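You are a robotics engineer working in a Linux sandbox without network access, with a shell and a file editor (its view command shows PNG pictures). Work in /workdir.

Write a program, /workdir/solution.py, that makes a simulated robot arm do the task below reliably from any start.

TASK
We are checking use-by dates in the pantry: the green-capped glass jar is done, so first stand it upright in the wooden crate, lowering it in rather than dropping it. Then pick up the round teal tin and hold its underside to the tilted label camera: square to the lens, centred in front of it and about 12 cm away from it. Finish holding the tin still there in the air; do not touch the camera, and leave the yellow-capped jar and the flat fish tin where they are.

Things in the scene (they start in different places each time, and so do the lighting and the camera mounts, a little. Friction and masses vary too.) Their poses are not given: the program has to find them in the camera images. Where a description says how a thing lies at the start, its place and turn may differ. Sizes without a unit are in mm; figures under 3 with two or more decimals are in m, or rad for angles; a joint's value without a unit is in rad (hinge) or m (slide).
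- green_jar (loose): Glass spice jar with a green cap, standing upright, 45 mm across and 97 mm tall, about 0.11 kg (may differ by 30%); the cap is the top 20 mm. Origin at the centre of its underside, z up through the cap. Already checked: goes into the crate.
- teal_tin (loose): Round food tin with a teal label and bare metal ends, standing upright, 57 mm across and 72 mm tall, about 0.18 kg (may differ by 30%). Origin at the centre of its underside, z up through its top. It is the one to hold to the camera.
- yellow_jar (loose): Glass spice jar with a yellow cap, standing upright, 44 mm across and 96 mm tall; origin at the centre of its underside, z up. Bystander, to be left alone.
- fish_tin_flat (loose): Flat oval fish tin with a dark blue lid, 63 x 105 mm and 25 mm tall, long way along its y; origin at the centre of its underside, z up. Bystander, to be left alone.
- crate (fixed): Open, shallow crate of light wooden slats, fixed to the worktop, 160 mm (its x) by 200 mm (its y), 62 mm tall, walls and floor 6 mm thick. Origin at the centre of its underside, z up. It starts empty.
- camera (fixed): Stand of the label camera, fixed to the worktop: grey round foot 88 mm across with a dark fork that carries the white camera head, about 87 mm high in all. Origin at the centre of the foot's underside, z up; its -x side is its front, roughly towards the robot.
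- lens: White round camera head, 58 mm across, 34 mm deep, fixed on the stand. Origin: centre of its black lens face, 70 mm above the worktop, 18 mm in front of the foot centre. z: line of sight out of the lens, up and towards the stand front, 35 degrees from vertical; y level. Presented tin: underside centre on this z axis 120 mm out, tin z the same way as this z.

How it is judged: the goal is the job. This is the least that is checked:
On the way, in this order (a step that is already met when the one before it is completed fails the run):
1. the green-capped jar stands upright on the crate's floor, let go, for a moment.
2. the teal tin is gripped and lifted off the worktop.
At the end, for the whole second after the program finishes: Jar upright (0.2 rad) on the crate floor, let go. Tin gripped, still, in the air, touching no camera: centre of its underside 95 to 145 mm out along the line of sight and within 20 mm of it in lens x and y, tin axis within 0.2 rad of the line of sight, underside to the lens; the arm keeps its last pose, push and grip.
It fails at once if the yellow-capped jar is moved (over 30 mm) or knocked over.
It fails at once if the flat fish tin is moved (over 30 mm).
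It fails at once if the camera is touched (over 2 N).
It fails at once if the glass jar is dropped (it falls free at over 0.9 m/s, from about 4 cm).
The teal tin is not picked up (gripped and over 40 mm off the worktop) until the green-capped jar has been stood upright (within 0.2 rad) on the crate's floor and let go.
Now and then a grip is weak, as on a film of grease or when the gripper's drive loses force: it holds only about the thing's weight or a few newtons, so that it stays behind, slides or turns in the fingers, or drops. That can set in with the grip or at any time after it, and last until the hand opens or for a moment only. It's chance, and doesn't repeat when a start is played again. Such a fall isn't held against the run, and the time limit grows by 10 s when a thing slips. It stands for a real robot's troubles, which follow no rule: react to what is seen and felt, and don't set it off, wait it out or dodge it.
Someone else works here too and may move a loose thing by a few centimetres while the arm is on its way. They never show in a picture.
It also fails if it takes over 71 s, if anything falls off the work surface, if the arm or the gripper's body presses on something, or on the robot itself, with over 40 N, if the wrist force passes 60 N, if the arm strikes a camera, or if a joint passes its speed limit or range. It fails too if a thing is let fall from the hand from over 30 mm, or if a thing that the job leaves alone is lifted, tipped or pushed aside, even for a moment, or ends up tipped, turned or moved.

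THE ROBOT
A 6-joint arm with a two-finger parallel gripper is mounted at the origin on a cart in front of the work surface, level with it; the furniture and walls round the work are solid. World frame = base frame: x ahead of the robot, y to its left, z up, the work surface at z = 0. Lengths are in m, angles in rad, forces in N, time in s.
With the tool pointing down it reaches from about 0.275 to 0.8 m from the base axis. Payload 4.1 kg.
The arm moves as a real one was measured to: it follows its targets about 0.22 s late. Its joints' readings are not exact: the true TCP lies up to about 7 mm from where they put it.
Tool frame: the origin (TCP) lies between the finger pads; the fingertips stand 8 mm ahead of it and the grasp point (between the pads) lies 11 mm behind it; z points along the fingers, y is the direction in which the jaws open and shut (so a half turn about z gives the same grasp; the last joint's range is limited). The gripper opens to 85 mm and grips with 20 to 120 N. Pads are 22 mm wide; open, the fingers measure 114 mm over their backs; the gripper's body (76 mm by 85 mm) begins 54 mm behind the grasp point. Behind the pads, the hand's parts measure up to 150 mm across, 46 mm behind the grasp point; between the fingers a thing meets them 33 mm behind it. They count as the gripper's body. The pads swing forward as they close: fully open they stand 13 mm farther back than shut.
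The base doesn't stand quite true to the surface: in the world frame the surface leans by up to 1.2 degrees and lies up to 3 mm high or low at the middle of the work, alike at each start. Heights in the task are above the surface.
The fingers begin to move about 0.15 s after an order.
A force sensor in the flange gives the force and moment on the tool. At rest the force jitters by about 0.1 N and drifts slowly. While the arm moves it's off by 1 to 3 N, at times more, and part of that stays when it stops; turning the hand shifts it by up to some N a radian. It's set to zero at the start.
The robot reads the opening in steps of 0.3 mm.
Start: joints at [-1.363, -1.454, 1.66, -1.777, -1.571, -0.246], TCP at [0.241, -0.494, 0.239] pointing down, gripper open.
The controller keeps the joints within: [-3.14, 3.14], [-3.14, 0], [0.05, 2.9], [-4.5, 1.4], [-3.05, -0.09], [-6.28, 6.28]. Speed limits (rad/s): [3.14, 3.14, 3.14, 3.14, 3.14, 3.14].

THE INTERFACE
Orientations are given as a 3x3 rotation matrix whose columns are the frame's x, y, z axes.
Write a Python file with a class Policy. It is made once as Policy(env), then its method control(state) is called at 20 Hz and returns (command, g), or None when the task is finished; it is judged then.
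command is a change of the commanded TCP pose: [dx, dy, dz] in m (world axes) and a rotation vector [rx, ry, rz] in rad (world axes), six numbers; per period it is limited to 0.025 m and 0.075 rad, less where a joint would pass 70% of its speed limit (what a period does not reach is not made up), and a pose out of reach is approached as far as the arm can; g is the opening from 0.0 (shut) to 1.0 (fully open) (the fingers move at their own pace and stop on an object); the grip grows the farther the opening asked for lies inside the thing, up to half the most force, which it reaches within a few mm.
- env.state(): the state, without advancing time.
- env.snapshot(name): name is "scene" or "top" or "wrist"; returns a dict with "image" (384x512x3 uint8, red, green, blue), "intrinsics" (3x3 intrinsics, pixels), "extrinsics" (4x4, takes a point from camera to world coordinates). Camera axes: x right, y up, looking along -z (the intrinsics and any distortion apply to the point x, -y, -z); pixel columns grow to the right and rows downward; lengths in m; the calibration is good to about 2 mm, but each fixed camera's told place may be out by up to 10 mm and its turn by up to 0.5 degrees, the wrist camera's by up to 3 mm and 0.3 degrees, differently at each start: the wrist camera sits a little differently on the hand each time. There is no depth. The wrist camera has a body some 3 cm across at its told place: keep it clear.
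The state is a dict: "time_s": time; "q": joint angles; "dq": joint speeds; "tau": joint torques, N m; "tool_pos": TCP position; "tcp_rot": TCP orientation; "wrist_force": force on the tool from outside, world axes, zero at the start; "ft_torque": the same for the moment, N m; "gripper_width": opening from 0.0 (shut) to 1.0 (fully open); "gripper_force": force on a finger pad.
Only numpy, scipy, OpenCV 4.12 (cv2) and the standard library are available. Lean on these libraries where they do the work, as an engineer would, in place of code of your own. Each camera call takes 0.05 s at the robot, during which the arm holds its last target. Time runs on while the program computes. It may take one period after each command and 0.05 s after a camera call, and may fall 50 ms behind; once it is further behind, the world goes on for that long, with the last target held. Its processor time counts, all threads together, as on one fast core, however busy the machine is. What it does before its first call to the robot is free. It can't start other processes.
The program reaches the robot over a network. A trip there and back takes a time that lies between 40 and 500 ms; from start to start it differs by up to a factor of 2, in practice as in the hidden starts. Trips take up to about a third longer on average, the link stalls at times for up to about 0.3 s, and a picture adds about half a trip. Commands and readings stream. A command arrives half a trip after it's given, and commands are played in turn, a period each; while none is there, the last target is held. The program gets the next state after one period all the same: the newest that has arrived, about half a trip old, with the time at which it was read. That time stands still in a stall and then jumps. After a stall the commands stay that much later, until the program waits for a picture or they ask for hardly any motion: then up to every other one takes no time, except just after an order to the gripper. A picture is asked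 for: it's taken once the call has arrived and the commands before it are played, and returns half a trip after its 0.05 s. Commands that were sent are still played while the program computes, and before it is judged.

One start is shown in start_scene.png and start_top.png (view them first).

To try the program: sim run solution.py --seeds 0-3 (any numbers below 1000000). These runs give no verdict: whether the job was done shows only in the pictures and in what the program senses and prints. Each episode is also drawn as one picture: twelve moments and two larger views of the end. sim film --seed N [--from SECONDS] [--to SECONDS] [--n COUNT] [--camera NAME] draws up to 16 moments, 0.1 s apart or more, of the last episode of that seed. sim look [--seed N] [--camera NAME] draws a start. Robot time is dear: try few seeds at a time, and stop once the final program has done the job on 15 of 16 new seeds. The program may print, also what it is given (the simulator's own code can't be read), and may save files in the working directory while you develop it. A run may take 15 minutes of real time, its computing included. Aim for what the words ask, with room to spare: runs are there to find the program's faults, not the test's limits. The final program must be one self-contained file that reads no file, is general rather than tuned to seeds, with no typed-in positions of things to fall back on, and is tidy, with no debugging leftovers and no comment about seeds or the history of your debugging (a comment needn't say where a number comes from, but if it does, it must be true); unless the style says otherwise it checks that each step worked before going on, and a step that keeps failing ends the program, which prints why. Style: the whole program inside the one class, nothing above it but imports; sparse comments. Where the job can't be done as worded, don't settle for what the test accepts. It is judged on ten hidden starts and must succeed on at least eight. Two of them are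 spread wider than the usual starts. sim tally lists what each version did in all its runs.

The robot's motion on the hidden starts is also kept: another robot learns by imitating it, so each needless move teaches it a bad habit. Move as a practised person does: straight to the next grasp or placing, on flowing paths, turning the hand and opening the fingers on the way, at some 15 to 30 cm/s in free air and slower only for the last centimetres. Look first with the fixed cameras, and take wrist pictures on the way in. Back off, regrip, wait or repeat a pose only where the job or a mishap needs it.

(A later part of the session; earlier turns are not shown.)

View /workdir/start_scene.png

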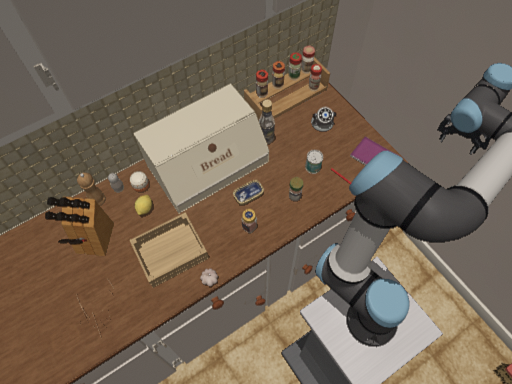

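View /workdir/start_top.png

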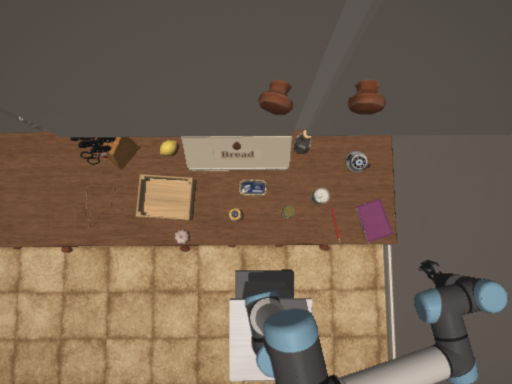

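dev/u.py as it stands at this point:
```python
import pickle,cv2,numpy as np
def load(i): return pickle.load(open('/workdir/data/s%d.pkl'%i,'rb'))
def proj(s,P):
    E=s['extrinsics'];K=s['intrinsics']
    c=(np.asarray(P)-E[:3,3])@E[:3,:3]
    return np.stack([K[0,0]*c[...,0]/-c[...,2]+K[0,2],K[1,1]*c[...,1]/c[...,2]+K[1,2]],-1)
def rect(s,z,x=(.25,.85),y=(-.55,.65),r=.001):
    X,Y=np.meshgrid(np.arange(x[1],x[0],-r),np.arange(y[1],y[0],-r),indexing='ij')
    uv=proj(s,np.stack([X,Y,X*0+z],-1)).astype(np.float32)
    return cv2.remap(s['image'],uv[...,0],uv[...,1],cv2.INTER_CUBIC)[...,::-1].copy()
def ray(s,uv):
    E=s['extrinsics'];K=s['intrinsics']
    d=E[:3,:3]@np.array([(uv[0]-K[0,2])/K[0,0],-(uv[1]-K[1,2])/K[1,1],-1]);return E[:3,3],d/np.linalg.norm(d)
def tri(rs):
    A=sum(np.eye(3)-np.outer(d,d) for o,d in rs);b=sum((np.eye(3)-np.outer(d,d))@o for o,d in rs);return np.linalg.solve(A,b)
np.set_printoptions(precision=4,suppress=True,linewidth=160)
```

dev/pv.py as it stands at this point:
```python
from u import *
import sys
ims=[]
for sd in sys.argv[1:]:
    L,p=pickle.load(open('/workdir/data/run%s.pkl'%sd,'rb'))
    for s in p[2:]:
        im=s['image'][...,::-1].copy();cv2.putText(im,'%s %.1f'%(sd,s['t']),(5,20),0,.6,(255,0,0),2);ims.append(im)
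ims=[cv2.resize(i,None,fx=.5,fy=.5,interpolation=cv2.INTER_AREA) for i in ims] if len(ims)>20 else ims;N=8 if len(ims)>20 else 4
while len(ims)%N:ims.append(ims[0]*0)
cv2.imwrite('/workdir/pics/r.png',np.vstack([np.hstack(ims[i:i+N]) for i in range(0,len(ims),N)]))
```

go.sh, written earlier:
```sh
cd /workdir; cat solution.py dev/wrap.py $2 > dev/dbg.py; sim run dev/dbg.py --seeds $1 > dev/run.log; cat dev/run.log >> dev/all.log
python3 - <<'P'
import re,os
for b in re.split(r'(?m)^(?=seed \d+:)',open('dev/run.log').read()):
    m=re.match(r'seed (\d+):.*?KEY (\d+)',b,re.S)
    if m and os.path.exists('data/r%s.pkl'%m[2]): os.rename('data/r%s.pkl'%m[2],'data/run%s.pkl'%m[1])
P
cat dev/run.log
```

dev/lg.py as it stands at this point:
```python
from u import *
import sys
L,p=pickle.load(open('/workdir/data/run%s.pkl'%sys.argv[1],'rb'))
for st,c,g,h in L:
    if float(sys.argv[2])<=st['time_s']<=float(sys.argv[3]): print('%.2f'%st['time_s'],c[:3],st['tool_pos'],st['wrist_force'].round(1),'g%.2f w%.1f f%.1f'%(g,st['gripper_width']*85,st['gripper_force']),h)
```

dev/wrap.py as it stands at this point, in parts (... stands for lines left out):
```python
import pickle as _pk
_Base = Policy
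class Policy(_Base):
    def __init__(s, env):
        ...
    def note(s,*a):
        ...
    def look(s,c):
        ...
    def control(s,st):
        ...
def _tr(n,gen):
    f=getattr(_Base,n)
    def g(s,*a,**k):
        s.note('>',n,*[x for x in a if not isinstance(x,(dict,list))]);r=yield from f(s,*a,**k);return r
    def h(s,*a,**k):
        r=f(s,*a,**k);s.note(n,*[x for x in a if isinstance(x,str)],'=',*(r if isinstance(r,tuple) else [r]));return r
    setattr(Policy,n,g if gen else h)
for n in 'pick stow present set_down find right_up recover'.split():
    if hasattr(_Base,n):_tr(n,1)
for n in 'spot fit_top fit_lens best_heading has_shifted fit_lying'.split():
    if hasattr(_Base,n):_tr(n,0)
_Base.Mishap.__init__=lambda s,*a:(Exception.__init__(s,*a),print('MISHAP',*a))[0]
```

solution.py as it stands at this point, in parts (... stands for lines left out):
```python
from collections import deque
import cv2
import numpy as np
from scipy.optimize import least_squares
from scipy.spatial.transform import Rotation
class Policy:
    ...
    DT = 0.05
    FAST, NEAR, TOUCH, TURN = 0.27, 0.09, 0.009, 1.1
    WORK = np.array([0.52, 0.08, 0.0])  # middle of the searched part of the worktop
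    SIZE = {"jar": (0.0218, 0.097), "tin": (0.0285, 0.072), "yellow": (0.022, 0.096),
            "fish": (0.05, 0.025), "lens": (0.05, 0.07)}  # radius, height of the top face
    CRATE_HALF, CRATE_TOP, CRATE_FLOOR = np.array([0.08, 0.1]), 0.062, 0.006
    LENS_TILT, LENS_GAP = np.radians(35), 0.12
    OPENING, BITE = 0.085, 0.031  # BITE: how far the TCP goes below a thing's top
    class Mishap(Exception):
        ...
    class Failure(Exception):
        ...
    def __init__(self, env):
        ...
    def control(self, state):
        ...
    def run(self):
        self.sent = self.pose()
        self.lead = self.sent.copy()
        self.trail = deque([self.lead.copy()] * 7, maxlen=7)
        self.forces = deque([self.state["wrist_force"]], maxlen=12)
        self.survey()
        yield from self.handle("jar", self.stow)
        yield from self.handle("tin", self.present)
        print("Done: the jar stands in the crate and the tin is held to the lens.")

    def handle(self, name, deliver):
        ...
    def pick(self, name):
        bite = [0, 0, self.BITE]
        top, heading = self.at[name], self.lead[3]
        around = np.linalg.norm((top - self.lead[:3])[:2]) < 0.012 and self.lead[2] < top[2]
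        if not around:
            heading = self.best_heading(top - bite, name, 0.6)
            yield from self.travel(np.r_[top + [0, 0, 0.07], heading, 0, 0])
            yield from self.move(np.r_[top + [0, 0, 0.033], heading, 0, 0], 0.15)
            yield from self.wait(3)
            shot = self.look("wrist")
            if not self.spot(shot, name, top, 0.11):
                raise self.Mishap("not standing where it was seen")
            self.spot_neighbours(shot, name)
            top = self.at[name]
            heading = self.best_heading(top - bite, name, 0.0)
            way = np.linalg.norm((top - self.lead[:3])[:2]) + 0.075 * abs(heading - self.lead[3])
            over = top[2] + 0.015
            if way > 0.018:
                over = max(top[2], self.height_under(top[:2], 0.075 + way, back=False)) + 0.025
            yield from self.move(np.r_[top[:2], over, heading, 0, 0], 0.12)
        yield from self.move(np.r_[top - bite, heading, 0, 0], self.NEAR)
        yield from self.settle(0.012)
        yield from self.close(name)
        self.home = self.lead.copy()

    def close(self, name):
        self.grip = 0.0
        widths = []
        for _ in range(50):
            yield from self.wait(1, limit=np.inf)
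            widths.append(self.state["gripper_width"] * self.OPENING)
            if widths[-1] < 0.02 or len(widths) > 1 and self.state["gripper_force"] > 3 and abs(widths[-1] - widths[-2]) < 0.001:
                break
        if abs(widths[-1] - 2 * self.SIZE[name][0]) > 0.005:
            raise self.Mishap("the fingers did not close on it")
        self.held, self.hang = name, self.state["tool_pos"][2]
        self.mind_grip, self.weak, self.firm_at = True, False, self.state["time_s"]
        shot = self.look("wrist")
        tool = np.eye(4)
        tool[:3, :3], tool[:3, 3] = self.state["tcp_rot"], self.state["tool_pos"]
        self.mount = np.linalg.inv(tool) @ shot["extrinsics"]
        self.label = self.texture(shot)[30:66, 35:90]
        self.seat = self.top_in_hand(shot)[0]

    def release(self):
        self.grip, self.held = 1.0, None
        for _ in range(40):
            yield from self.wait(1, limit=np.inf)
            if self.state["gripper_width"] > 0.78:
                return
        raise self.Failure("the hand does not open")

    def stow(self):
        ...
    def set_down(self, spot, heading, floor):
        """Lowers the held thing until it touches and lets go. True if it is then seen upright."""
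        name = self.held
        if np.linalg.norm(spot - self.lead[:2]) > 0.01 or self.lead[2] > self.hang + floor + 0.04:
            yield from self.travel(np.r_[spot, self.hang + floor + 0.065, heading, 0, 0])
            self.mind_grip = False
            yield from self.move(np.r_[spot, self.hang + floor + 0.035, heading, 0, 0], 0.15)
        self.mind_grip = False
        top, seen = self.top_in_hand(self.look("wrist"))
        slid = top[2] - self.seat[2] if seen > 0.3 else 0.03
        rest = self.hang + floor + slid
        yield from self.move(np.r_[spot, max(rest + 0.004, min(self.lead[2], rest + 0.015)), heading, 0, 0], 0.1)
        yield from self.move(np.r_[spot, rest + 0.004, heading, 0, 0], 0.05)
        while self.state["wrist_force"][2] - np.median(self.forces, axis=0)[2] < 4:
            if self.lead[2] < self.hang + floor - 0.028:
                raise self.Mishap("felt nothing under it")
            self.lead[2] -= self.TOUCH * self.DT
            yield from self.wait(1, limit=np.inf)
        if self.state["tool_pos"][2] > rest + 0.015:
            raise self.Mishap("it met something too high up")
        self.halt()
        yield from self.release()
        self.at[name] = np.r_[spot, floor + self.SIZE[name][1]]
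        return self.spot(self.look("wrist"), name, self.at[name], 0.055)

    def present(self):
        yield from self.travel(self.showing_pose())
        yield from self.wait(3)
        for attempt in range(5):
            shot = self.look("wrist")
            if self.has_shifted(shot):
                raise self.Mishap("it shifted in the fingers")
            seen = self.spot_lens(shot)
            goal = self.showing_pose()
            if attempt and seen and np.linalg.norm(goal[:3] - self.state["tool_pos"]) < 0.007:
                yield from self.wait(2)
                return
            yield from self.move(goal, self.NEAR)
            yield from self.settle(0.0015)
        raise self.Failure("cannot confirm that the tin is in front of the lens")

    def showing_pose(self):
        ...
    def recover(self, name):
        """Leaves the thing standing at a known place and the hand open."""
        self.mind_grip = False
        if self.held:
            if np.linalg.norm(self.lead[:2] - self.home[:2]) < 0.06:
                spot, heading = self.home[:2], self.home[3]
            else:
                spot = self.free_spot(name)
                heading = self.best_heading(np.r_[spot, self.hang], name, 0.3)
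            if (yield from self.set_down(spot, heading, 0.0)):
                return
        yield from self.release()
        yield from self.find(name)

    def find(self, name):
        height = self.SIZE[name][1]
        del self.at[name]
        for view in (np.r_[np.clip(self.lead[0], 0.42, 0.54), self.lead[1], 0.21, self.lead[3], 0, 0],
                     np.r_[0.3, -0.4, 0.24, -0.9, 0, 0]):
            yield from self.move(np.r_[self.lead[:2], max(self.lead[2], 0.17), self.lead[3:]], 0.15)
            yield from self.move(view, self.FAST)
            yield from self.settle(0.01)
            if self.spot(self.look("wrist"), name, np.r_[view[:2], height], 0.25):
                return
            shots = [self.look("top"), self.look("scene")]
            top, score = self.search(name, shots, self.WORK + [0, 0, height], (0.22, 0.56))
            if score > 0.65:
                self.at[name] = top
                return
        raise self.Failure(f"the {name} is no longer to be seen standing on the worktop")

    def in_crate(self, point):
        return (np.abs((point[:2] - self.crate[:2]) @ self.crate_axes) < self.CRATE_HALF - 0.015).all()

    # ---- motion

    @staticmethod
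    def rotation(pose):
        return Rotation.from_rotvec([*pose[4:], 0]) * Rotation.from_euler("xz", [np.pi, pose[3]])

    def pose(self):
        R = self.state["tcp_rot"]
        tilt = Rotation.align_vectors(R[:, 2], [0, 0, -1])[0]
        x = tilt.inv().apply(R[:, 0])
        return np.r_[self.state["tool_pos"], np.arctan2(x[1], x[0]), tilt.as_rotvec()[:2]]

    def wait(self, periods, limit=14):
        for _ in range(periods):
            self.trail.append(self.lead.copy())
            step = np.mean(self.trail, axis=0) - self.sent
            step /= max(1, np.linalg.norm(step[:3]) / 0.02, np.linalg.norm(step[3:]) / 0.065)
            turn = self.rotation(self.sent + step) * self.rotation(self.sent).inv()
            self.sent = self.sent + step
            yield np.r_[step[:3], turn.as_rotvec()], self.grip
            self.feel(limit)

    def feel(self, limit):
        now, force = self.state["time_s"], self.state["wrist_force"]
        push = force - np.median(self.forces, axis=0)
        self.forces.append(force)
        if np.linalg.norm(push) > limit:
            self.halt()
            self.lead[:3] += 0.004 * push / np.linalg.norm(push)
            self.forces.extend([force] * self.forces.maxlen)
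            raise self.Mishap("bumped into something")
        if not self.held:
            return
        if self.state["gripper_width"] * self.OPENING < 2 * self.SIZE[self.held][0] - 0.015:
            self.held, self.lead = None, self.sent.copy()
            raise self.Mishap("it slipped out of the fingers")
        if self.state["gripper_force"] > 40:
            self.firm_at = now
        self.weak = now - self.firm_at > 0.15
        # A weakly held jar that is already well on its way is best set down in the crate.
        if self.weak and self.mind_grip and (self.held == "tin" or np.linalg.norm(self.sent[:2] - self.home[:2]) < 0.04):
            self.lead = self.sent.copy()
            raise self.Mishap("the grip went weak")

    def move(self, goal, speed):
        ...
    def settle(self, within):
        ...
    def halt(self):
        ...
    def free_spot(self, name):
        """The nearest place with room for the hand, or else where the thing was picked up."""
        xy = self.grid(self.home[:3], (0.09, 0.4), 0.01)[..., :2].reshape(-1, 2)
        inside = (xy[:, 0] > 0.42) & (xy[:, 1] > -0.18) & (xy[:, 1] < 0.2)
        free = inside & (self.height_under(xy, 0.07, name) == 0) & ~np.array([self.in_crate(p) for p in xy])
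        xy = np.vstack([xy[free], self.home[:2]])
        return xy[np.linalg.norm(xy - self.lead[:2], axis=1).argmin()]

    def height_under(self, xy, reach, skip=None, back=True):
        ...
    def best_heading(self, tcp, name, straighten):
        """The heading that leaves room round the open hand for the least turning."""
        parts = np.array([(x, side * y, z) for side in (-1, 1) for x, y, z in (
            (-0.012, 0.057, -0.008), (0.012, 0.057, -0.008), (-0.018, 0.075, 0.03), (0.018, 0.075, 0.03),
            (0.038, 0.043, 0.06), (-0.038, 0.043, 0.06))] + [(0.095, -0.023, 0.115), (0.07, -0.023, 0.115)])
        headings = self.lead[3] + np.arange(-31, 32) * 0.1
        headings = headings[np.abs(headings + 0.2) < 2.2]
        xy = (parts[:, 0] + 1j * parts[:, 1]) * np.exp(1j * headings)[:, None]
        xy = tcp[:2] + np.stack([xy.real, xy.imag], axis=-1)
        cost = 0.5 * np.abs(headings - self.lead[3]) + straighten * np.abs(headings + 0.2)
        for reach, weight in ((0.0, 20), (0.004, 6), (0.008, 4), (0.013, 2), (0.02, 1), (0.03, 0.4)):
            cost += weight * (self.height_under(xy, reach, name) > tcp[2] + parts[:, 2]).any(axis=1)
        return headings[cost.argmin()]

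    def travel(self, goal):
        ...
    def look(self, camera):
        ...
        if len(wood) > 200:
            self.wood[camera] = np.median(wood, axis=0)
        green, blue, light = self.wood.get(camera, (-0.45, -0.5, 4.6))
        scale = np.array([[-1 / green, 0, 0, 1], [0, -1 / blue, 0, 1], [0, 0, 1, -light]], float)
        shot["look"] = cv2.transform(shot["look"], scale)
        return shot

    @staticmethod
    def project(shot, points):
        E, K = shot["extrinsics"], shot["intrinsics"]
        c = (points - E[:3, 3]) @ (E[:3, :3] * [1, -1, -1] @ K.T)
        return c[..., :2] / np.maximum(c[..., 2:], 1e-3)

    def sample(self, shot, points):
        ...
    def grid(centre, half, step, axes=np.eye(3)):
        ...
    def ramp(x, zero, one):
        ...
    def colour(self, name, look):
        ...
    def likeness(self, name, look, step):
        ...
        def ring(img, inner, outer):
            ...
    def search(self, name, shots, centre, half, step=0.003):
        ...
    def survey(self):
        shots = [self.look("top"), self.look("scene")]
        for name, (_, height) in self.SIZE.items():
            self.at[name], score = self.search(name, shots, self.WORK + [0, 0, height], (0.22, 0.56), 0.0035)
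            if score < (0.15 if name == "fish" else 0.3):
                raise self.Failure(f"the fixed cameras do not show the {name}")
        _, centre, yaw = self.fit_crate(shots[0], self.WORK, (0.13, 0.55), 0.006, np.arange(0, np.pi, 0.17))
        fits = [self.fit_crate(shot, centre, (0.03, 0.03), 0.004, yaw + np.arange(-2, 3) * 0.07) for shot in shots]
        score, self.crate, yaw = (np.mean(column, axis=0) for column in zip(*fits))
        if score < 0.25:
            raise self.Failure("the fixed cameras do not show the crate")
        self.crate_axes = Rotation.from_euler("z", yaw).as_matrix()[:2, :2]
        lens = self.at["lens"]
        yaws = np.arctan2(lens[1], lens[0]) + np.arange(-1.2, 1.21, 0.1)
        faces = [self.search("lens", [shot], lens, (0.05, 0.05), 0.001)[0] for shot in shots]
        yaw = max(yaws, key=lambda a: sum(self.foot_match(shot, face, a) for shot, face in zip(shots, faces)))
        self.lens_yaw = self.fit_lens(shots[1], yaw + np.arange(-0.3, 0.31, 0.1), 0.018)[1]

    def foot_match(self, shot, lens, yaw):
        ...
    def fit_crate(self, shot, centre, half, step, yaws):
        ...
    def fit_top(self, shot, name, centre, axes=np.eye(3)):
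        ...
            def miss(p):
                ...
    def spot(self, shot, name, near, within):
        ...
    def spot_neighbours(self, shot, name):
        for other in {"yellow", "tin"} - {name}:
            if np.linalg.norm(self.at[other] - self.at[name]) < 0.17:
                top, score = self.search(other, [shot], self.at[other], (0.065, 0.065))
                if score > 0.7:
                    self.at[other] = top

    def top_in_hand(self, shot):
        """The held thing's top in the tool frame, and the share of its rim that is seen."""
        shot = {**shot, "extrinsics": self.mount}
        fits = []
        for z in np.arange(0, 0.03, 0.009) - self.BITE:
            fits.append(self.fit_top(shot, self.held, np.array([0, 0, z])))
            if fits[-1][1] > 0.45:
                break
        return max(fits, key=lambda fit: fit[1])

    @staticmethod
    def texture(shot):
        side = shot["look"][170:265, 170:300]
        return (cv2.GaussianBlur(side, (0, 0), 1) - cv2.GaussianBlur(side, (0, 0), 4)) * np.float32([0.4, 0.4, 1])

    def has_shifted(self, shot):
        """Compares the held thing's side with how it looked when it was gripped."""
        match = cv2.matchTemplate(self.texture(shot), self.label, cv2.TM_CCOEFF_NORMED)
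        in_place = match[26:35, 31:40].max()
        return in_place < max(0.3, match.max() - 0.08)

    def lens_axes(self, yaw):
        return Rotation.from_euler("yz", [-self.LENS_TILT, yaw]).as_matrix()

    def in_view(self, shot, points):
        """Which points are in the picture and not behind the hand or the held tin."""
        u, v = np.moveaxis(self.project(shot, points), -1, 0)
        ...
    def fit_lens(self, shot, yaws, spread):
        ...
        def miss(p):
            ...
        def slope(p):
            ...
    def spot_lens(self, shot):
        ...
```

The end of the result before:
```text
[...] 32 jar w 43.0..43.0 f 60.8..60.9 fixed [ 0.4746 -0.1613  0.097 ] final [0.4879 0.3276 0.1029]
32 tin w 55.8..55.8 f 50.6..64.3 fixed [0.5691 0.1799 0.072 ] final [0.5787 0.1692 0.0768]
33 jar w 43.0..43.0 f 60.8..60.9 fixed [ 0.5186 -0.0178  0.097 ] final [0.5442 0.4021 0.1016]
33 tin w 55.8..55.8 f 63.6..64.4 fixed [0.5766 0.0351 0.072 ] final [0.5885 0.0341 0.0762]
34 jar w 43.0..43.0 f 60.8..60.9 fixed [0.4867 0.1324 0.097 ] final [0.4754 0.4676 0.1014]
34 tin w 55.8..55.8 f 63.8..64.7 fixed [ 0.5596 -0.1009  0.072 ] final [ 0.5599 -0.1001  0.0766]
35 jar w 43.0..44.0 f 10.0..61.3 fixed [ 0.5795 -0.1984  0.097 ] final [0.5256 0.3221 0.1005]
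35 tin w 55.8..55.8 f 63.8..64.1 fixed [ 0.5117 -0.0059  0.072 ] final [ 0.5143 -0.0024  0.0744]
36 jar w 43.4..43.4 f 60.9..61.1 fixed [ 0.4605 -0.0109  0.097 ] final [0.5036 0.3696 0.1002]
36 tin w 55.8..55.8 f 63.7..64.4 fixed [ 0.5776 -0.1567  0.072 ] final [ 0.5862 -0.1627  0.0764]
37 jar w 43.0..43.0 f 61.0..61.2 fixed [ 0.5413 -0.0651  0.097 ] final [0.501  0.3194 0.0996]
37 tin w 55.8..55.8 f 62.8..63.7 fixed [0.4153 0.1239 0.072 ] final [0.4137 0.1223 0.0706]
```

```bash
cd /workdir/dev; cat > pk.py <<'E'
from u import *
import sys
for sd in sys.argv[1:]:
    L,p=pickle.load(open('/workdir/data/run%s.pkl'%sd,'rb'))
    F=np.array([l[0]['wrist_force'] for l in L]);t=np.array([l[0]['time_s'] for l in L])
    d=np.array([np.linalg.norm(F[i]-np.median(F[max(0,i-25):i+1],0)) for i in range(len(F))])
    print(sd,[(round(t[i],1),round(d[i])) for i in range(1,len(F)-1) if d[i]>6 and d[i]>=d[max(0,i-6):i+6].max()].__repr__().replace('np.float64',''))
E
python3 pk.py $(seq 30 37); python3 lg.py 32 7.6 9.0;  python3 lg.py 35 4.0 8.0 | awk 'NR%2'; python3 pv.py 33 37
```

View /workdir/pics/r.png

```text
30 [((9.0), 20), ((13.0), 11)]
31 [((8.4), 15), ((13.0), 10)]
32 [((8.8), 34), ((12.8), 6)]
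33 [((10.2), 15), ((14.9), 7)]
34 [((8.8), 16), ((13.6), 12)]
35 [((4.3), 7), ((7.6), 24), ((14.0), 19), ((18.2), 33)]
36 [((4.7), 17), ((9.0), 21), ((14.5), 7)]
37 [((9.0), 18), ((13.2), 11)]
7.62 [0.4875 0.3257 0.0734] [0.4875 0.3256 0.0814] [ 2.5  0.3 -1. ] g0.00 w43.0 f60.9 jar
7.67 [0.4875 0.3257 0.073 ] [0.4875 0.3256 0.0798] [ 3.  0. -1.] g0.00 w43.0 f60.9 jar
7.72 [0.4875 0.3257 0.0725] [0.4875 0.3256 0.0785] [ 2.7  0.1 -0.5] g0.00 w43.0 f60.9 jar
7.78 [0.4875 0.3257 0.0721] [0.4875 0.3256 0.0775] [ 2.9  0.5 -0.3] g0.00 w43.0 f60.9 jar
7.83 [0.4875 0.3257 0.0716] [0.4875 0.3256 0.0767] [ 2.7  0.9 -0.3] g0.00 w43.0 f60.9 jar
7.88 [0.4875 0.3257 0.0712] [0.4875 0.3256 0.0761] [ 2.6  0.6 -0.7] g0.00 w43.0 f60.9 jar
7.92 [0.4875 0.3257 0.0707] [0.4875 0.3256 0.0755] [ 2.5  0.4 -0.7] g0.00 w43.0 f60.9 jar
7.97 [0.4875 0.3257 0.0703] [0.4875 0.3256 0.0749] [ 2.6  0.3 -1. ] g0.00 w43.0 f60.9 jar
8.03 [0.4875 0.3257 0.0698] [0.4875 0.3256 0.0744] [ 2.4  0.3 -0.2] g0.00 w43.0 f60.9 jar
8.07 [0.4875 0.3257 0.0694] [0.4875 0.3256 0.0739] [ 2.5  0.4 -0.6] g0.00 w43.0 f60.9 jar
8.12 [0.4875 0.3257 0.0689] [0.4875 0.3257 0.0734] [ 2.4  0.6 -0.4] g0.00 w43.0 f60.9 jar
8.18 [0.4875 0.3257 0.0685] [0.4875 0.3257 0.073 ] [ 2.3  0.3 -0.6] g0.00 w43.0 f60.9 jar
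8.22 [0.4875 0.3257 0.068 ] [0.4875 0.3256 0.0725] [ 2.7  0.6 -0.4] g0.00 w43.0 f60.9 jar
8.28 [0.4875 0.3257 0.0676] [0.4875 0.3256 0.0721] [ 2.7  0.6 -0.5] g0.00 w43.0 f60.9 jar
8.32 [0.4875 0.3257 0.0671] [0.4875 0.3257 0.0716] [ 2.6  0.4 -0.6] g0.00 w43.0 f60.9 jar
8.38 [0.4875 0.3257 0.0667] [0.4875 0.3256 0.0712] [ 2.5  0.2 -0.6] g0.00 w43.0 f60.9 jar
8.43 [0.4875 0.3257 0.0662] [0.4875 0.3256 0.0707] [ 2.1  0.8 -0.7] g0.00 w43.0 f60.9 jar
8.47 [0.4875 0.3257 0.0658] [0.4875 0.3257 0.0702] [ 2.2  0.9 -0.7] g0.00 w43.0 f60.9 jar
8.52 [0.4876 0.3257 0.07  ] [0.4876 0.3257 0.07  ] [ 1.8 -0.4  5.6] g1.00 w43.0 f61.1 None
8.57 [0.4876 0.3257 0.07  ] [0.4878 0.3258 0.0699] [ 1.6 -0.4 10.8] g1.00 w43.0 f61.4 None
8.62 [0.4876 0.3257 0.07  ] [0.4881 0.3258 0.0698] [ 0.8 -0.8 14.7] g1.00 w43.0 f61.6 None
8.68 [0.4876 0.3257 0.07  ] [0.4883 0.3259 0.0697] [ 0.1 -1.1 19.4] g1.00 w43.0 f61.8 None
8.72 [0.4876 0.3257 0.07  ] [0.4885 0.326  0.0696] [-0.6 -1.4 24. ] g1.00 w43.0 f62.1 None
8.78 [0.4876 0.3257 0.07  ] [0.4887 0.3261 0.0696] [-1.1 -1.7 28.7] g1.00 w43.0 f62.4 None
8.82 [0.4876 0.3257 0.07  ] [0.4889 0.3262 0.0695] [-2.  -1.8 32.9] g1.00 w43.0 f62.7 None
8.88 [0.4876 0.3257 0.07  ] [0.4889 0.3262 0.0696] [-0.9 -1.1 26.2] g1.00 w43.0 f62.4 None
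8.93 [0.4876 0.3257 0.07  ] [0.4887 0.3262 0.0697] [2.8 0.3 6.6] g1.00 w43.7 f27.8 None
8.97 [0.4876 0.3257 0.07  ] [0.4878 0.3258 0.0691] [ 2.3  0.6 -0.4] g1.00 w50.3 f0.0 None
4.03 [ 0.5815 -0.2139  0.0677] [ 0.5814 -0.2138  0.0686] [ 2.4  1.6 -0. ] g0.00 w78.5 f0.0 None
4.12 [ 0.5815 -0.2139  0.0677] [ 0.5815 -0.2139  0.0681] [ 2.5  1.3 -0.1] g0.00 w66.0 f0.0 None
4.22 [ 0.5815 -0.2139  0.0677] [ 0.5815 -0.2139  0.0679] [2.1 1.4 0.3] g0.00 w51.2 f0.0 None
4.33 [ 0.5815 -0.2139  0.0688] [ 0.5817 -0.214   0.0681] [2.5 1.6 4.1] g0.00 w43.4 f61.3 jar
4.83 [ 0.5815 -0.2139  0.0699] [ 0.5814 -0.2138  0.0681] [ 1.6  1.2 -0.9] g0.00 w44.0 f11.7 jar
4.92 [ 0.5815 -0.2139  0.0709] [ 0.5814 -0.2138  0.0684] [ 1.8  1.  -0.7] g0.00 w44.0 f11.4 jar
5.03 [ 0.5815 -0.2139  0.0716] [ 0.5814 -0.2138  0.0688] [ 2.3  1.  -0.9] g0.00 w44.0 f11.0 jar
5.12 [ 0.5815 -0.2139  0.0704] [ 0.5814 -0.2138  0.0695] [ 2.5  1.5 -0.4] g0.00 w44.0 f10.7 jar
5.22 [ 0.5815 -0.2139  0.0695] [ 0.5814 -0.2138  0.0703] [ 1.8  1.6 -0.7] g0.00 w44.0 f10.6 jar
5.33 [ 0.5815 -0.2139  0.0686] [ 0.5815 -0.2139  0.0707] [ 2.3  1.5 -0.5] g0.00 w44.0 f10.7 jar
5.42 [ 0.5815 -0.2139  0.0677] [ 0.5815 -0.2139  0.0705] [2.5 1.6 1.3] g0.00 w44.0 f11.4 jar
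5.53 [ 0.5815 -0.2139  0.0668] [ 0.5815 -0.2139  0.0698] [1.8 1.8 1.3] g0.00 w44.0 f12.0 jar
5.62 [ 0.5815 -0.2139  0.0659] [ 0.5815 -0.2139  0.069 ] [1.3 1.  1.6] g0.00 w44.0 f12.0 jar
5.72 [ 0.5815 -0.2139  0.065 ] [ 0.5815 -0.2139  0.0682] [1.6 1.9 1.7] g0.00 w44.0 f12.0 jar
5.83 [ 0.5815 -0.2139  0.0641] [ 0.5815 -0.2139  0.0673] [2.2 1.6 1.2] g0.00 w44.0 f12.0 jar
5.92 [ 0.5815 -0.2139  0.0632] [ 0.5815 -0.2139  0.0664] [2.1 1.4 1.2] g0.00 w44.0 f12.0 jar
6.03 [ 0.5815 -0.2139  0.0623] [ 0.5815 -0.2139  0.0655] [1.9 1.4 1.4] g0.00 w44.0 f12.0 jar
6.12 [ 0.5815 -0.2139  0.0614] [ 0.5815 -0.2139  0.0646] [1.7 1.4 1.1] g0.00 w44.0 f12.0 jar
6.22 [ 0.5815 -0.2139  0.0605] [ 0.5815 -0.2139  0.0637] [1.9 1.2 1. ] g0.00 w44.0 f12.0 jar
6.32 [ 0.5815 -0.2139  0.0596] [ 0.5815 -0.2139  0.0629] [2.2 1.3 1.3] g0.00 w44.0 f12.0 jar
6.42 [ 0.5815 -0.2139  0.0587] [ 0.5815 -0.2139  0.0619] [2.3 1.5 1.4] g0.00 w44.0 f12.0 jar
6.53 [ 0.5815 -0.2139  0.0578] [ 0.5815 -0.2139  0.061 ] [2.8 1.7 2. ] g0.00 w44.0 f12.0 jar
6.62 [ 0.5815 -0.2139  0.0569] [ 0.5815 -0.2139  0.0602] [2.7 1.1 1. ] g0.00 w44.0 f12.0 jar
6.72 [ 0.5815 -0.2139  0.056 ] [ 0.5815 -0.2139  0.0592] [2.  1.2 1. ] g0.00 w44.0 f12.0 jar
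6.82 [ 0.5815 -0.2139  0.0551] [ 0.5815 -0.2139  0.0584] [2.2 1.8 1.6] g0.00 w43.7 f12.0 jar
6.92 [ 0.5815 -0.2139  0.0542] [ 0.5815 -0.2139  0.0575] [2.4 1.6 1.2] g0.00 w43.7 f12.0 jar
7.03 [ 0.5815 -0.2139  0.0533] [ 0.5815 -0.2139  0.0565] [1.2 1.9 1.2] g0.00 w43.7 f12.0 jar
7.12 [ 0.5815 -0.2139  0.0524] [ 0.5815 -0.2139  0.0557] [2.1 1.5 1.9] g0.00 w43.7 f11.9 jar
7.22 [ 0.5815 -0.2139  0.0515] [ 0.5816 -0.2139  0.0548] [2.6 1.5 1.8] g0.00 w43.7 f11.4 jar
7.32 [ 0.5815 -0.2139  0.0506] [ 0.5816 -0.2139  0.054 ] [2.4 1.6 2.9] g0.00 w43.7 f10.7 jar
7.42 [ 0.5819 -0.2141  0.0536] [ 0.5819 -0.2141  0.0536] [ 0.5  3.1 13.9] g1.00 w42.4 f52.7 None
7.53 [ 0.5819 -0.2141  0.0536] [ 0.5823 -0.2143  0.0534] [-0.   3.4 22.2] g1.00 w42.4 f53.3 None
7.62 [ 0.5819 -0.2141  0.0536] [ 0.5825 -0.2145  0.0535] [ 0.2  2.3 19.4] g1.00 w42.4 f53.3 None
7.72 [ 0.5819 -0.2141  0.0536] [ 0.5819 -0.2141  0.053 ] [ 2.2  1.2 -0.2] g1.00 w49.6 f0.0 None
7.82 [ 0.5819 -0.2141  0.0536] [ 0.5818 -0.2141  0.0531] [2.5 1.6 0.4] g1.00 w64.0 f0.0 None
```

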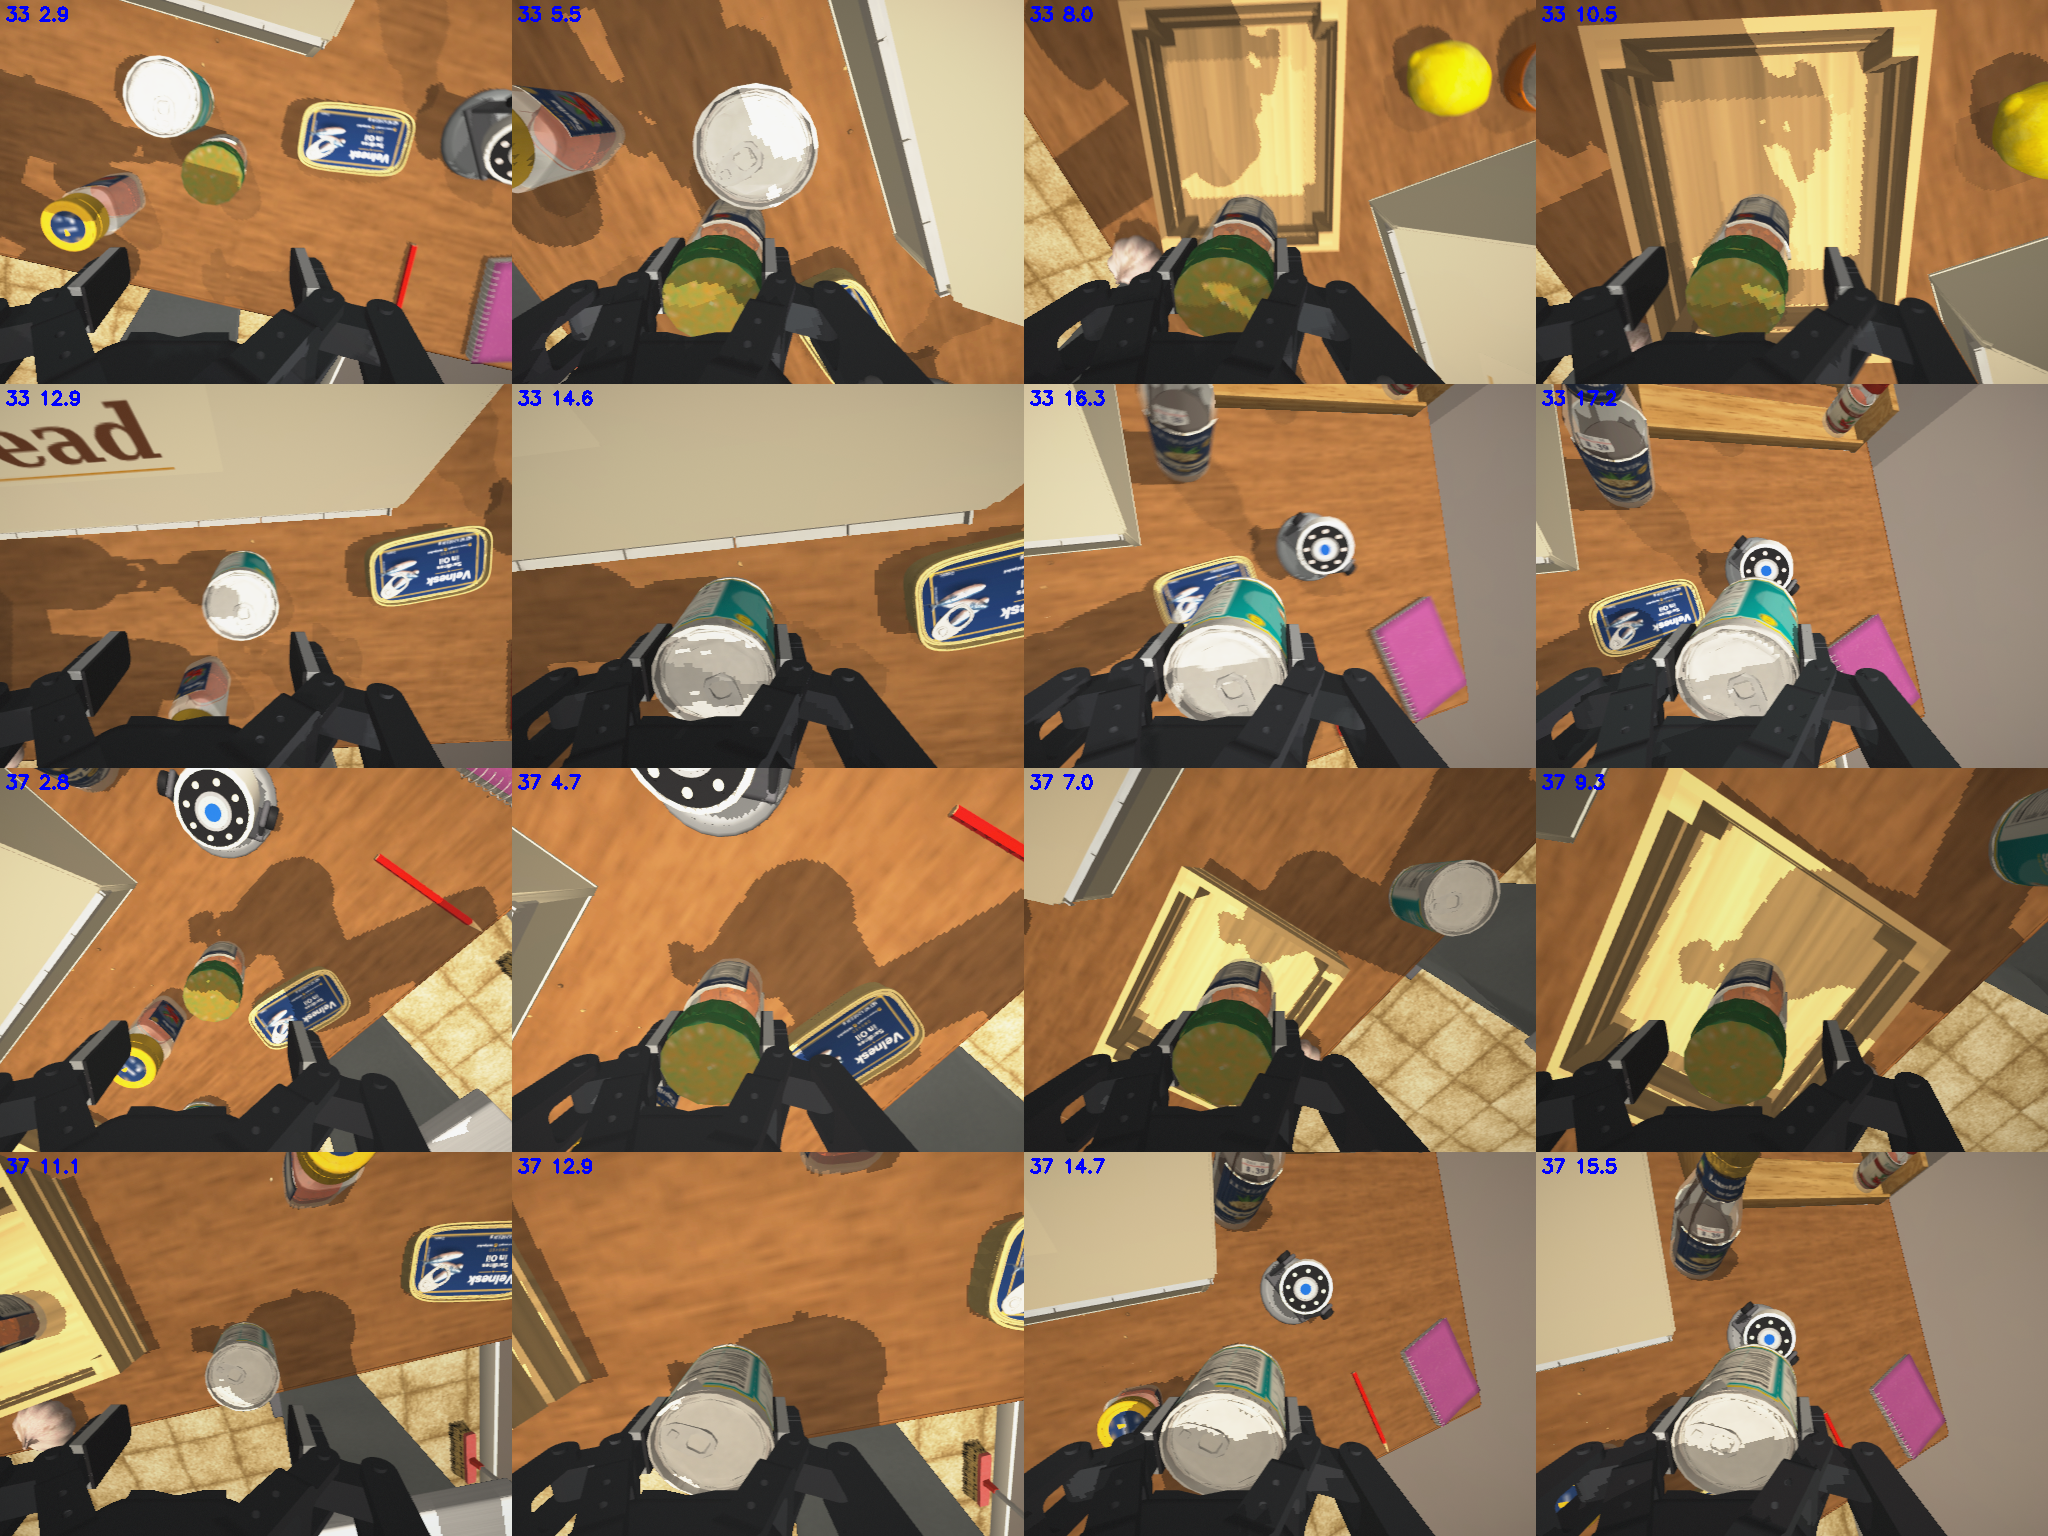

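```bash
cd /workdir; python3 dev/lg.py 35 17.8 18.9; python3 - <<'E'
s=open('solution.py').read()
def rep(a,b):
    global s
    assert a in s,a
    s=s.replace(a,b)
def between(a,b,new):
    global s
    i=s.index(a);j=s.index(b,i);s=s[:i]+new+s[j:]
between("    def close(","    def release",'''    def close(self, name):
        self.grip, width = 0.0, np.inf
        for _ in range(50):
            yield from self.wait(1, limit=np.inf)
            before, width = width, self.state["gripper_width"] * self.OPENING
            if width < 0.02 or self.state["gripper_force"] > 3 and before - width < 0.001:
                break
        if abs(width - 2 * self.SIZE[name][0]) > 0.005:
            raise self.Mishap("the fingers did not close on it")
        self.held, self.home, self.hang = name, self.lead.copy(), self.state["tool_pos"][2]
        self.mind_grip, self.weak_since = True, None
        shot = self.look("wrist")
        tool = np.eye(4)
        tool[:3, :3], tool[:3, 3] = self.state["tcp_rot"], self.state["tool_pos"]
        self.mount = np.linalg.inv(tool) @ shot["extrinsics"]
        self.label = self.texture(shot)[30:66, 35:90]

''')
rep("        self.home = self.lead.copy()\n","")
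rep('''> 0.78:
                return''','''> 0.78:
                self.forces.extend([self.state["wrist_force"]] * self.forces.maxlen)
                return''')
between("        top, seen = self.top_in_hand(","        yield from self.release()\n        self.at[name]",'''        rest = self.hang + floor
        earliest = rest + 0.004 + min(0.0025 * self.shift(self.look("wrist")), 0.03)
        for above, speed in ((0.011, 0.1), (0.0, 0.05)):
            if self.lead[2] > earliest + above:
                yield from self.move(np.r_[spot, earliest + above, heading, 0, 0], speed)
        while self.state["wrist_force"][2] - np.median(self.forces, axis=0)[2] < 4:
            z = self.state["tool_pos"][2]
            if self.weak and z < rest - 0.8 * floor:  # it slides up the pads without a push to feel
                break
            if z < rest - 0.022:
                raise self.Mishap("felt nothing under it")
            # Staying just ahead of the arm bounds the push, however late the link is.
            self.lead[2] = min(self.lead[2], max(self.lead[2] - self.TOUCH * self.DT, z - 0.004))
            yield from self.wait(1, limit=np.inf)
        if self.state["tool_pos"][2] > earliest + 0.012:
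            raise self.Mishap("it met something too high up")
        self.halt()
''')
rep("if self.has_shifted(shot):","if self.shift(shot) > 4.5:")
rep('''                yield from self.wait(2)
                return''','''                yield from self.wait(2)
                while self.weak_since is not None:
                    yield from self.wait(1)
                return''')
between("    def top_in_hand","    @staticmethod\n    def texture","")
between("    def has_shifted","    def lens_axes",'''    def shift(self, shot):
        """How many pixels the held thing's side has moved since it was gripped."""
        match = cv2.matchTemplate(self.texture(shot), self.label, cv2.TM_CCOEFF_NORMED)
        away = np.hypot(*np.mgrid[-30:30, -35:41])
        best = np.argmax(match - 0.08 * (away > 4.5))
        return away.flat[best] if match.flat[best] > 0.35 else np.inf

''')
between("    def find(","            yield from self.settle(0.01)",'''    def find(self, name):
        height = self.SIZE[name][1]
        self.at.pop(name, None)
        for view in (np.r_[self.lead[:2], max(self.lead[2], 0.18), self.lead[3], 0, 0], self.park):
            yield from self.move(view, 0.2)
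''')
rep("        self.lead = self.sent.copy()\n        self.trail","        self.lead, self.park = self.sent.copy(), self.sent.copy()\n        self.trail")
rep("def wait(self, periods, limit=14)","def wait(self, periods, limit=25)")
rep('''            self.firm_at = now
        self.weak = now - self.firm_at > 0.15
''','''            self.weak_since = None
        elif self.weak_since is None:
            self.weak_since = now
        self.weak = self.weak_since is not None and now - self.weak_since > 0.08
''')
between("        inside = (xy[:, 0] > 0.42)","        xy = np.vstack",'''        around = self.grid(np.zeros(3), (0.04, 0.04), 0.01).reshape(-1, 3)
        tint = self.sample(self.overview, np.c_[xy, np.zeros(len(xy))][:, None] + around)[..., :2]
        free = (np.abs(tint).max(axis=(1, 2)) < 0.3) & (self.height_under(xy, 0.07, name) == 0)
''')
rep('''        shots = [self.look("top"), self.look("scene")]
        for name, (_''','''        self.overview = self.look("top")
        shots = [self.overview, self.look("scene")]
        for name, (_''')
rep("np.abs(headings + 0.2) < 2.2]","np.abs(headings) < 4]")
rep("cost = 0.5 * np.abs(headings - self.lead[3]) +","turn = np.abs(headings - self.lead[3])\n        cost = 0.5 * turn + 0.6 * (turn > 0) * (straighten == 0) +")
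open('solution.py','w').write(s)
w=open('dev/wrap.py').read()
w=w.replace("'spot fit_top fit_lens best_heading has_shifted fit_lying'","'spot fit_top fit_lens best_heading shift free_spot fit_lying'")
open('dev/wrap.py','w').write(w)
E
cat > dev/inj.py <<'E'

_W = Policy
class Policy(_W):
    """Fault injection: false weak readings, or a real loose grip, once per thing."""
    def control(s, st):
        s.done=getattr(s,'done',set());st=dict(st);mode=(s.key or 0)%2
        if s.held is None: s.on=False
        elif s.held not in s.done:
            far=np.linalg.norm(st['tool_pos'][:2]-s.home[:2])
            if (mode==0 and s.held=='tin' and far>0.07) or (mode==0 and s.held=='jar' and far>0.005) or (mode==1 and s.sent[2]>s.hang):
                s.on=True;s.done.add(s.held);s.note('INJECT',mode,s.held);s.w0=st['gripper_width']
        if s.on and mode==0: st['gripper_force']=15.
        if s.on and mode==1: st['gripper_force']=60.
        c=super().control(st)
        if c and s.on and mode==1 and s.held and s.sent[2]<s.hang+0.075: c=(c[0],s.w0+0.06)
        return c
E
bash dev/go.sh 0-3 dev/inj.py | grep -v -e KEY -e printed
```

```text
17.82 [ 0.5143 -0.0024  0.0434] [ 0.5144 -0.0024  0.0519] [2.3 1.4 0.1] g0.00 w85.1 f0.0 None
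17.87 [ 0.5143 -0.0024  0.0434] [ 0.5144 -0.0024  0.0494] [2.5 1.8 0.5] g0.00 w85.1 f0.0 None
17.92 [ 0.5143 -0.0024  0.0434] [ 0.5143 -0.0024  0.0475] [2.1 1.9 0.1] g0.00 w85.1 f0.0 None
17.97 [ 0.5143 -0.0024  0.0434] [ 0.5143 -0.0024  0.0461] [2.4 1.4 0.2] g0.00 w85.1 f0.0 None
18.02 [ 0.5143 -0.0024  0.0434] [ 0.5143 -0.0024  0.045 ] [ 1.9  1.7 -0.1] g0.00 w83.8 f0.0 None
18.07 [ 0.5143 -0.0024  0.0434] [ 0.5143 -0.0023  0.0445] [1.7 1.4 0.2] g0.00 w77.2 f0.0 None
18.12 [ 0.5143 -0.0024  0.0434] [ 0.5143 -0.0024  0.0442] [ 2.   1.7 -0.5] g0.00 w71.6 f0.0 None
18.18 [ 0.5143 -0.0024  0.0434] [ 0.5143 -0.0024  0.0439] [2.7 1.9 0.4] g0.00 w63.7 f0.0 None
18.23 [ 0.5143 -0.0024  0.0434] [ 0.5143 -0.0024  0.0437] [-5.6  3.9 31.5] g0.00 w56.5 f27.9 None
18.27 [ 0.5143 -0.0024  0.0445] [ 0.5147 -0.0025  0.0441] [1.9 2.1 8.4] g0.00 w55.8 f63.9 tin
18.51 [ 0.5143 -0.0024  0.0466] [ 0.5147 -0.0025  0.044 ] [0.6 2.1 9.9] g0.00 w55.8 f64.1 tin
18.56 [ 0.5143 -0.0024  0.0504] [ 0.5147 -0.0025  0.044 ] [ 0.4  2.5 10. ] g0.00 w55.8 f64.1 tin
18.60 [ 0.5143 -0.0024  0.0557] [ 0.5147 -0.0025  0.044 ] [0.2 2.2 9.6] g0.00 w55.8 f64.1 tin
18.65 [ 0.5143 -0.0024  0.0626] [ 0.5147 -0.0025  0.0441] [2.4 1.2 4.3] g0.00 w55.8 f63.9 tin
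18.70 [ 0.5143 -0.0024  0.071 ] [ 0.5144 -0.0024  0.0443] [ 2.2  1.6 -2.4] g0.00 w55.8 f63.9 tin
18.76 [ 0.5143 -0.0024  0.0811] [ 0.5141 -0.0023  0.0453] [ 2.3  2.  -2.8] g0.00 w55.8 f63.9 tin
18.80 [ 0.5143 -0.0024  0.0917] [ 0.5141 -0.0023  0.047 ] [ 1.9  0.3 -3.2] g0.00 w55.8 f63.9 tin
18.85 [ 0.5143 -0.0024  0.1028] [ 0.5141 -0.0023  0.05  ] [ 2.   0.8 -2.6] g0.00 w55.8 f63.9 tin
seed 0: ran (31.43 s, 0.05 s of it while the program computed)
  peaks (forces smoothed over 0.04 s; joint_speed as a share of its limit): {'wrist_N': 25.65, 'joint_speed': 0.37}
    0.00 fit_lens = [ 0.6163 -0.2474  0.0672] -0.878 0.848
    0.00 > pick jar
    0.00 best_heading jar = -0.217
    3.48 fit_top jar = [0.5746 0.1594 0.0975] 0.889
    3.48 spot jar = True
    3.48 best_heading jar = -0.217
    5.23 > stow
    5.23 best_heading jar = -0.217
    5.23 > set_down [0.5296 0.3576] -0.217 0.006
    6.05 INJECT 0 jar
    6.70 shift = 0.0
    9.26 fit_top jar = [0.5301 0.3575 0.1031] 0.917
    9.26 spot jar = True
    9.26 > pick tin
    9.26 best_heading tin = -0.217
    10.92 fit_top tin = [0.4277 0.188  0.0759] 0.806
    10.92 spot tin = True
    10.92 best_heading tin = -0.217
    12.54 > present
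    13.75 INJECT 0 tin
    MISHAP the grip went weak
    tin: the grip went weak
    13.91 > recover tin
    13.91 free_spot tin = [0.4977 0.028 ]
    13.91 best_heading tin = -0.217
    13.91 > set_down [0.4977 0.028 ] -0.217 0.0
    14.36 shift = 0.0
    16.37 fit_top tin = [0.4978 0.0274 0.0771] 0.847
    16.37 spot tin = True
    16.37 > pick tin
    17.37 > present
    18.82 shift = 0.0
    18.82 fit_lens = [ 0.6258 -0.2503  0.0752] -0.873 0.97
    19.68 shift = 30.232
    MISHAP it shifted in the fingers
    tin: it shifted in the fingers
    19.68 > recover tin
    19.68 free_spot tin = [ 0.5678 -0.0426]
    19.68 best_heading tin = -0.517
    19.68 > set_down [ 0.5678 -0.0426] -0.517 0.0
    20.79 shift = 30.232
    26.01 fit_top tin = [ 0.5619 -0.0396  0.0787] 0.778
    26.01 spot tin = True
    26.01 > pick tin
    27.27 > present
    28.85 shift = 0.0
    28.85 fit_lens = [ 0.626  -0.2495  0.0754] -0.875 0.97
    29.80 shift = 0.0
    29.80 fit_lens = [ 0.6262 -0.2496  0.0745] -0.87 0.973
    Done: the jar stands in the crate and the tin is held to the lens.
seed 1: ran (26.67 s, 0.05 s of it while the program computed)
  peaks (forces smoothed over 0.04 s; joint_speed as a share of its limit): {'wrist_N': 13.43, 'joint_speed': 0.37}
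    0.00 fit_lens = [ 0.5754 -0.1514  0.0682] -0.659 0.838
    0.00 > pick jar
    0.00 best_heading jar = -0.217
    3.49 fit_top jar = [0.4754 0.2205 0.0971] 0.875
    3.49 spot jar = True
    3.49 best_heading jar = -0.217
    5.28 > stow
    5.28 best_heading jar = -0.217
    5.28 > set_down [0.5361 0.4109] -0.217 0.006
    5.28 INJECT 1 jar
    MISHAP it slipped out of the fingers
    jar: it slipped out of the fingers
    6.32 > recover jar
    7.03 > find jar
    7.53 fit_top jar = [0.4764 0.2238 0.0985] 0.861
    7.53 spot jar = True
    7.53 > pick jar
    7.53 best_heading jar = -0.217
    8.47 fit_top jar = [0.4759 0.2237 0.0972] 0.861
    8.47 spot jar = True
    8.47 best_heading jar = -0.217
    10.22 > stow
    10.22 best_heading jar = -0.217
    10.22 > set_down [0.5361 0.4109] -0.217 0.006
    11.67 shift = 0.0
    13.97 fit_top jar = [0.5367 0.4145 0.1026] 0.903
    13.97 spot jar = True
    13.97 > pick tin
    13.97 best_heading tin = -0.217
    16.47 fit_top tin = [ 0.4518 -0.0169  0.0749] 0.931
    16.47 spot tin = True
    16.47 best_heading tin = -0.217
    18.17 > present
    18.17 INJECT 1 tin
    MISHAP it slipped out of the fingers
    tin: it slipped out of the fingers
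    19.23 > recover tin
    19.88 > find tin
    20.52 fit_top tin = [ 0.4531 -0.0152  0.0771] 0.792
    20.52 spot tin = True
    20.52 > pick tin
    20.52 best_heading tin = -0.217
    21.32 fit_top tin = [ 0.4525 -0.0142  0.0754] 0.889
    21.32 spot tin = True
    21.32 best_heading tin = -0.217
    22.96 > present
    24.21 shift = 0.0
    24.21 fit_lens = [ 0.57   -0.1582  0.073 ] -0.666 0.974
    25.07 shift = 0.0
    25.07 fit_lens = [ 0.5701 -0.158   0.0725] -0.665 0.978
    Done: the jar stands in the crate and the tin is held to the lens.
seed 2: ran (22.95 s, 0.07 s of it while the program computed)
  peaks (forces smoothed over 0.04 s; joint_speed as a share of its limit): {'wrist_N': 27.4, 'joint_speed': 0.38}; upsets: ['green_jar was moved 19 mm at 2.8 s']
    0.00 fit_lens = [ 0.6053 -0.337   0.0613] -0.558 0.809
    0.00 > pick jar
    0.00 best_heading jar = -0.117
    3.15 fit_top jar = [0.5656 0.053  0.0977] 0.972
    3.15 spot jar = True
    3.15 best_heading jar = -0.117
    5.08 > stow
    5.08 best_heading jar = -0.117
    5.08 > set_down [0.5176 0.3535] -0.117 0.006
    5.90 INJECT 0 jar
    6.95 shift = 0.0
    9.62 fit_top jar = [0.5172 0.3547 0.1018] 0.972
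    9.62 spot jar = True
    9.62 > pick tin
    9.62 best_heading tin = -0.117
    11.87 fit_top tin = [0.4692 0.0236 0.0756] 0.861
    11.87 spot tin = True
    11.87 best_heading tin = -0.117
    13.54 > present
    14.82 INJECT 0 tin
    MISHAP the grip went weak
    tin: the grip went weak
    14.97 > recover tin
    14.97 free_spot tin = [ 0.4992 -0.1564]
    14.97 best_heading tin = -0.017
    14.97 > set_down [ 0.4992 -0.1564] -0.017 0.0
    15.57 shift = 0.0
    17.78 fit_top tin = [ 0.4987 -0.1562  0.0754] 0.75
    17.78 spot tin = True
    17.78 > pick tin
    18.93 > present
    20.33 shift = 0.0
    20.33 fit_lens = [ 0.6053 -0.3572  0.074 ] -0.553 0.889
    21.31 shift = 0.0
    21.31 fit_lens = [ 0.6059 -0.3556  0.072 ] -0.548 0.973
    Done: the jar stands in the crate and the tin is held to the lens.
seed 3: ran (27.44 s, 0.05 s of it while the program computed)
  peaks (forces smoothed over 0.04 s; joint_speed as a share of its limit): {'wrist_N': 16.12, 'joint_speed': 0.37}; upsets: ['green_jar was moved 25 mm at 2.2 s']
    0.00 fit_lens = [ 0.6393 -0.279   0.0669] -0.75 0.835
    0.00 > pick jar
    0.00 best_heading jar = -0.217
    3.02 fit_top jar = [0.465  0.097  0.0966] 0.958
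    3.02 spot jar = True
    3.02 best_heading jar = -0.217
    4.97 > stow
    4.97 best_heading jar = -0.217
    4.97 > set_down [0.5431 0.3204] -0.217 0.006
    4.97 INJECT 1 jar
    MISHAP it slipped out of the fingers
    jar: it slipped out of the fingers
    6.08 > recover jar
    6.78 > find jar
    7.28 fit_top jar = [0.4653 0.0971 0.0968] 0.875
    7.28 spot jar = True
    7.28 > pick jar
    7.28 best_heading jar = -0.217
    8.30 fit_top jar = [0.4651 0.0982 0.0962] 0.903
    8.30 spot jar = True
    8.30 best_heading jar = -0.217
    10.05 > stow
    10.05 best_heading jar = -0.217
    10.05 > set_down [0.5431 0.3204] -0.217 0.006
    11.71 shift = 0.0
    14.23 fit_top jar = [0.544  0.3212 0.1032] 0.917
    14.23 spot jar = True
    14.23 > pick tin
    14.23 best_heading tin = -0.217
    17.11 fit_top tin = [ 0.4128 -0.1647  0.0778] 0.625
    17.11 spot tin = True
    17.11 best_heading tin = -0.217
    18.72 > present
    18.72 INJECT 1 tin
    MISHAP it slipped out of the fingers
    tin: it slipped out of the fingers
    19.82 > recover tin
    20.52 > find tin
    21.12 fit_top tin = [ 0.4131 -0.1634  0.0745] 0.403
    21.12 spot tin = True
    21.12 > pick tin
    21.12 best_heading tin = -0.217
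    22.02 fit_top tin = [ 0.4132 -0.1645  0.0786] 0.556
    22.02 spot tin = True
    22.02 best_heading tin = -0.217
    23.64 > present
    25.00 shift = 0.0
    25.00 fit_lens = [ 0.6298 -0.2788  0.0763] -0.749 0.968
    25.81 shift = 0.0
    25.81 fit_lens = [ 0.6298 -0.279   0.0753] -0.754 0.973
    Done: the jar stands in the crate and the tin is held to the lens.
seed 0 drawn, picture: /workdir/pics/film_52_0.png
seed 1 drawn, picture: /workdir/pics/film_52_1.png
seed 2 drawn, picture: /workdir/pics/film_52_2.png
seed 3 drawn, picture: /workdir/pics/film_52_3.png
4 run
```

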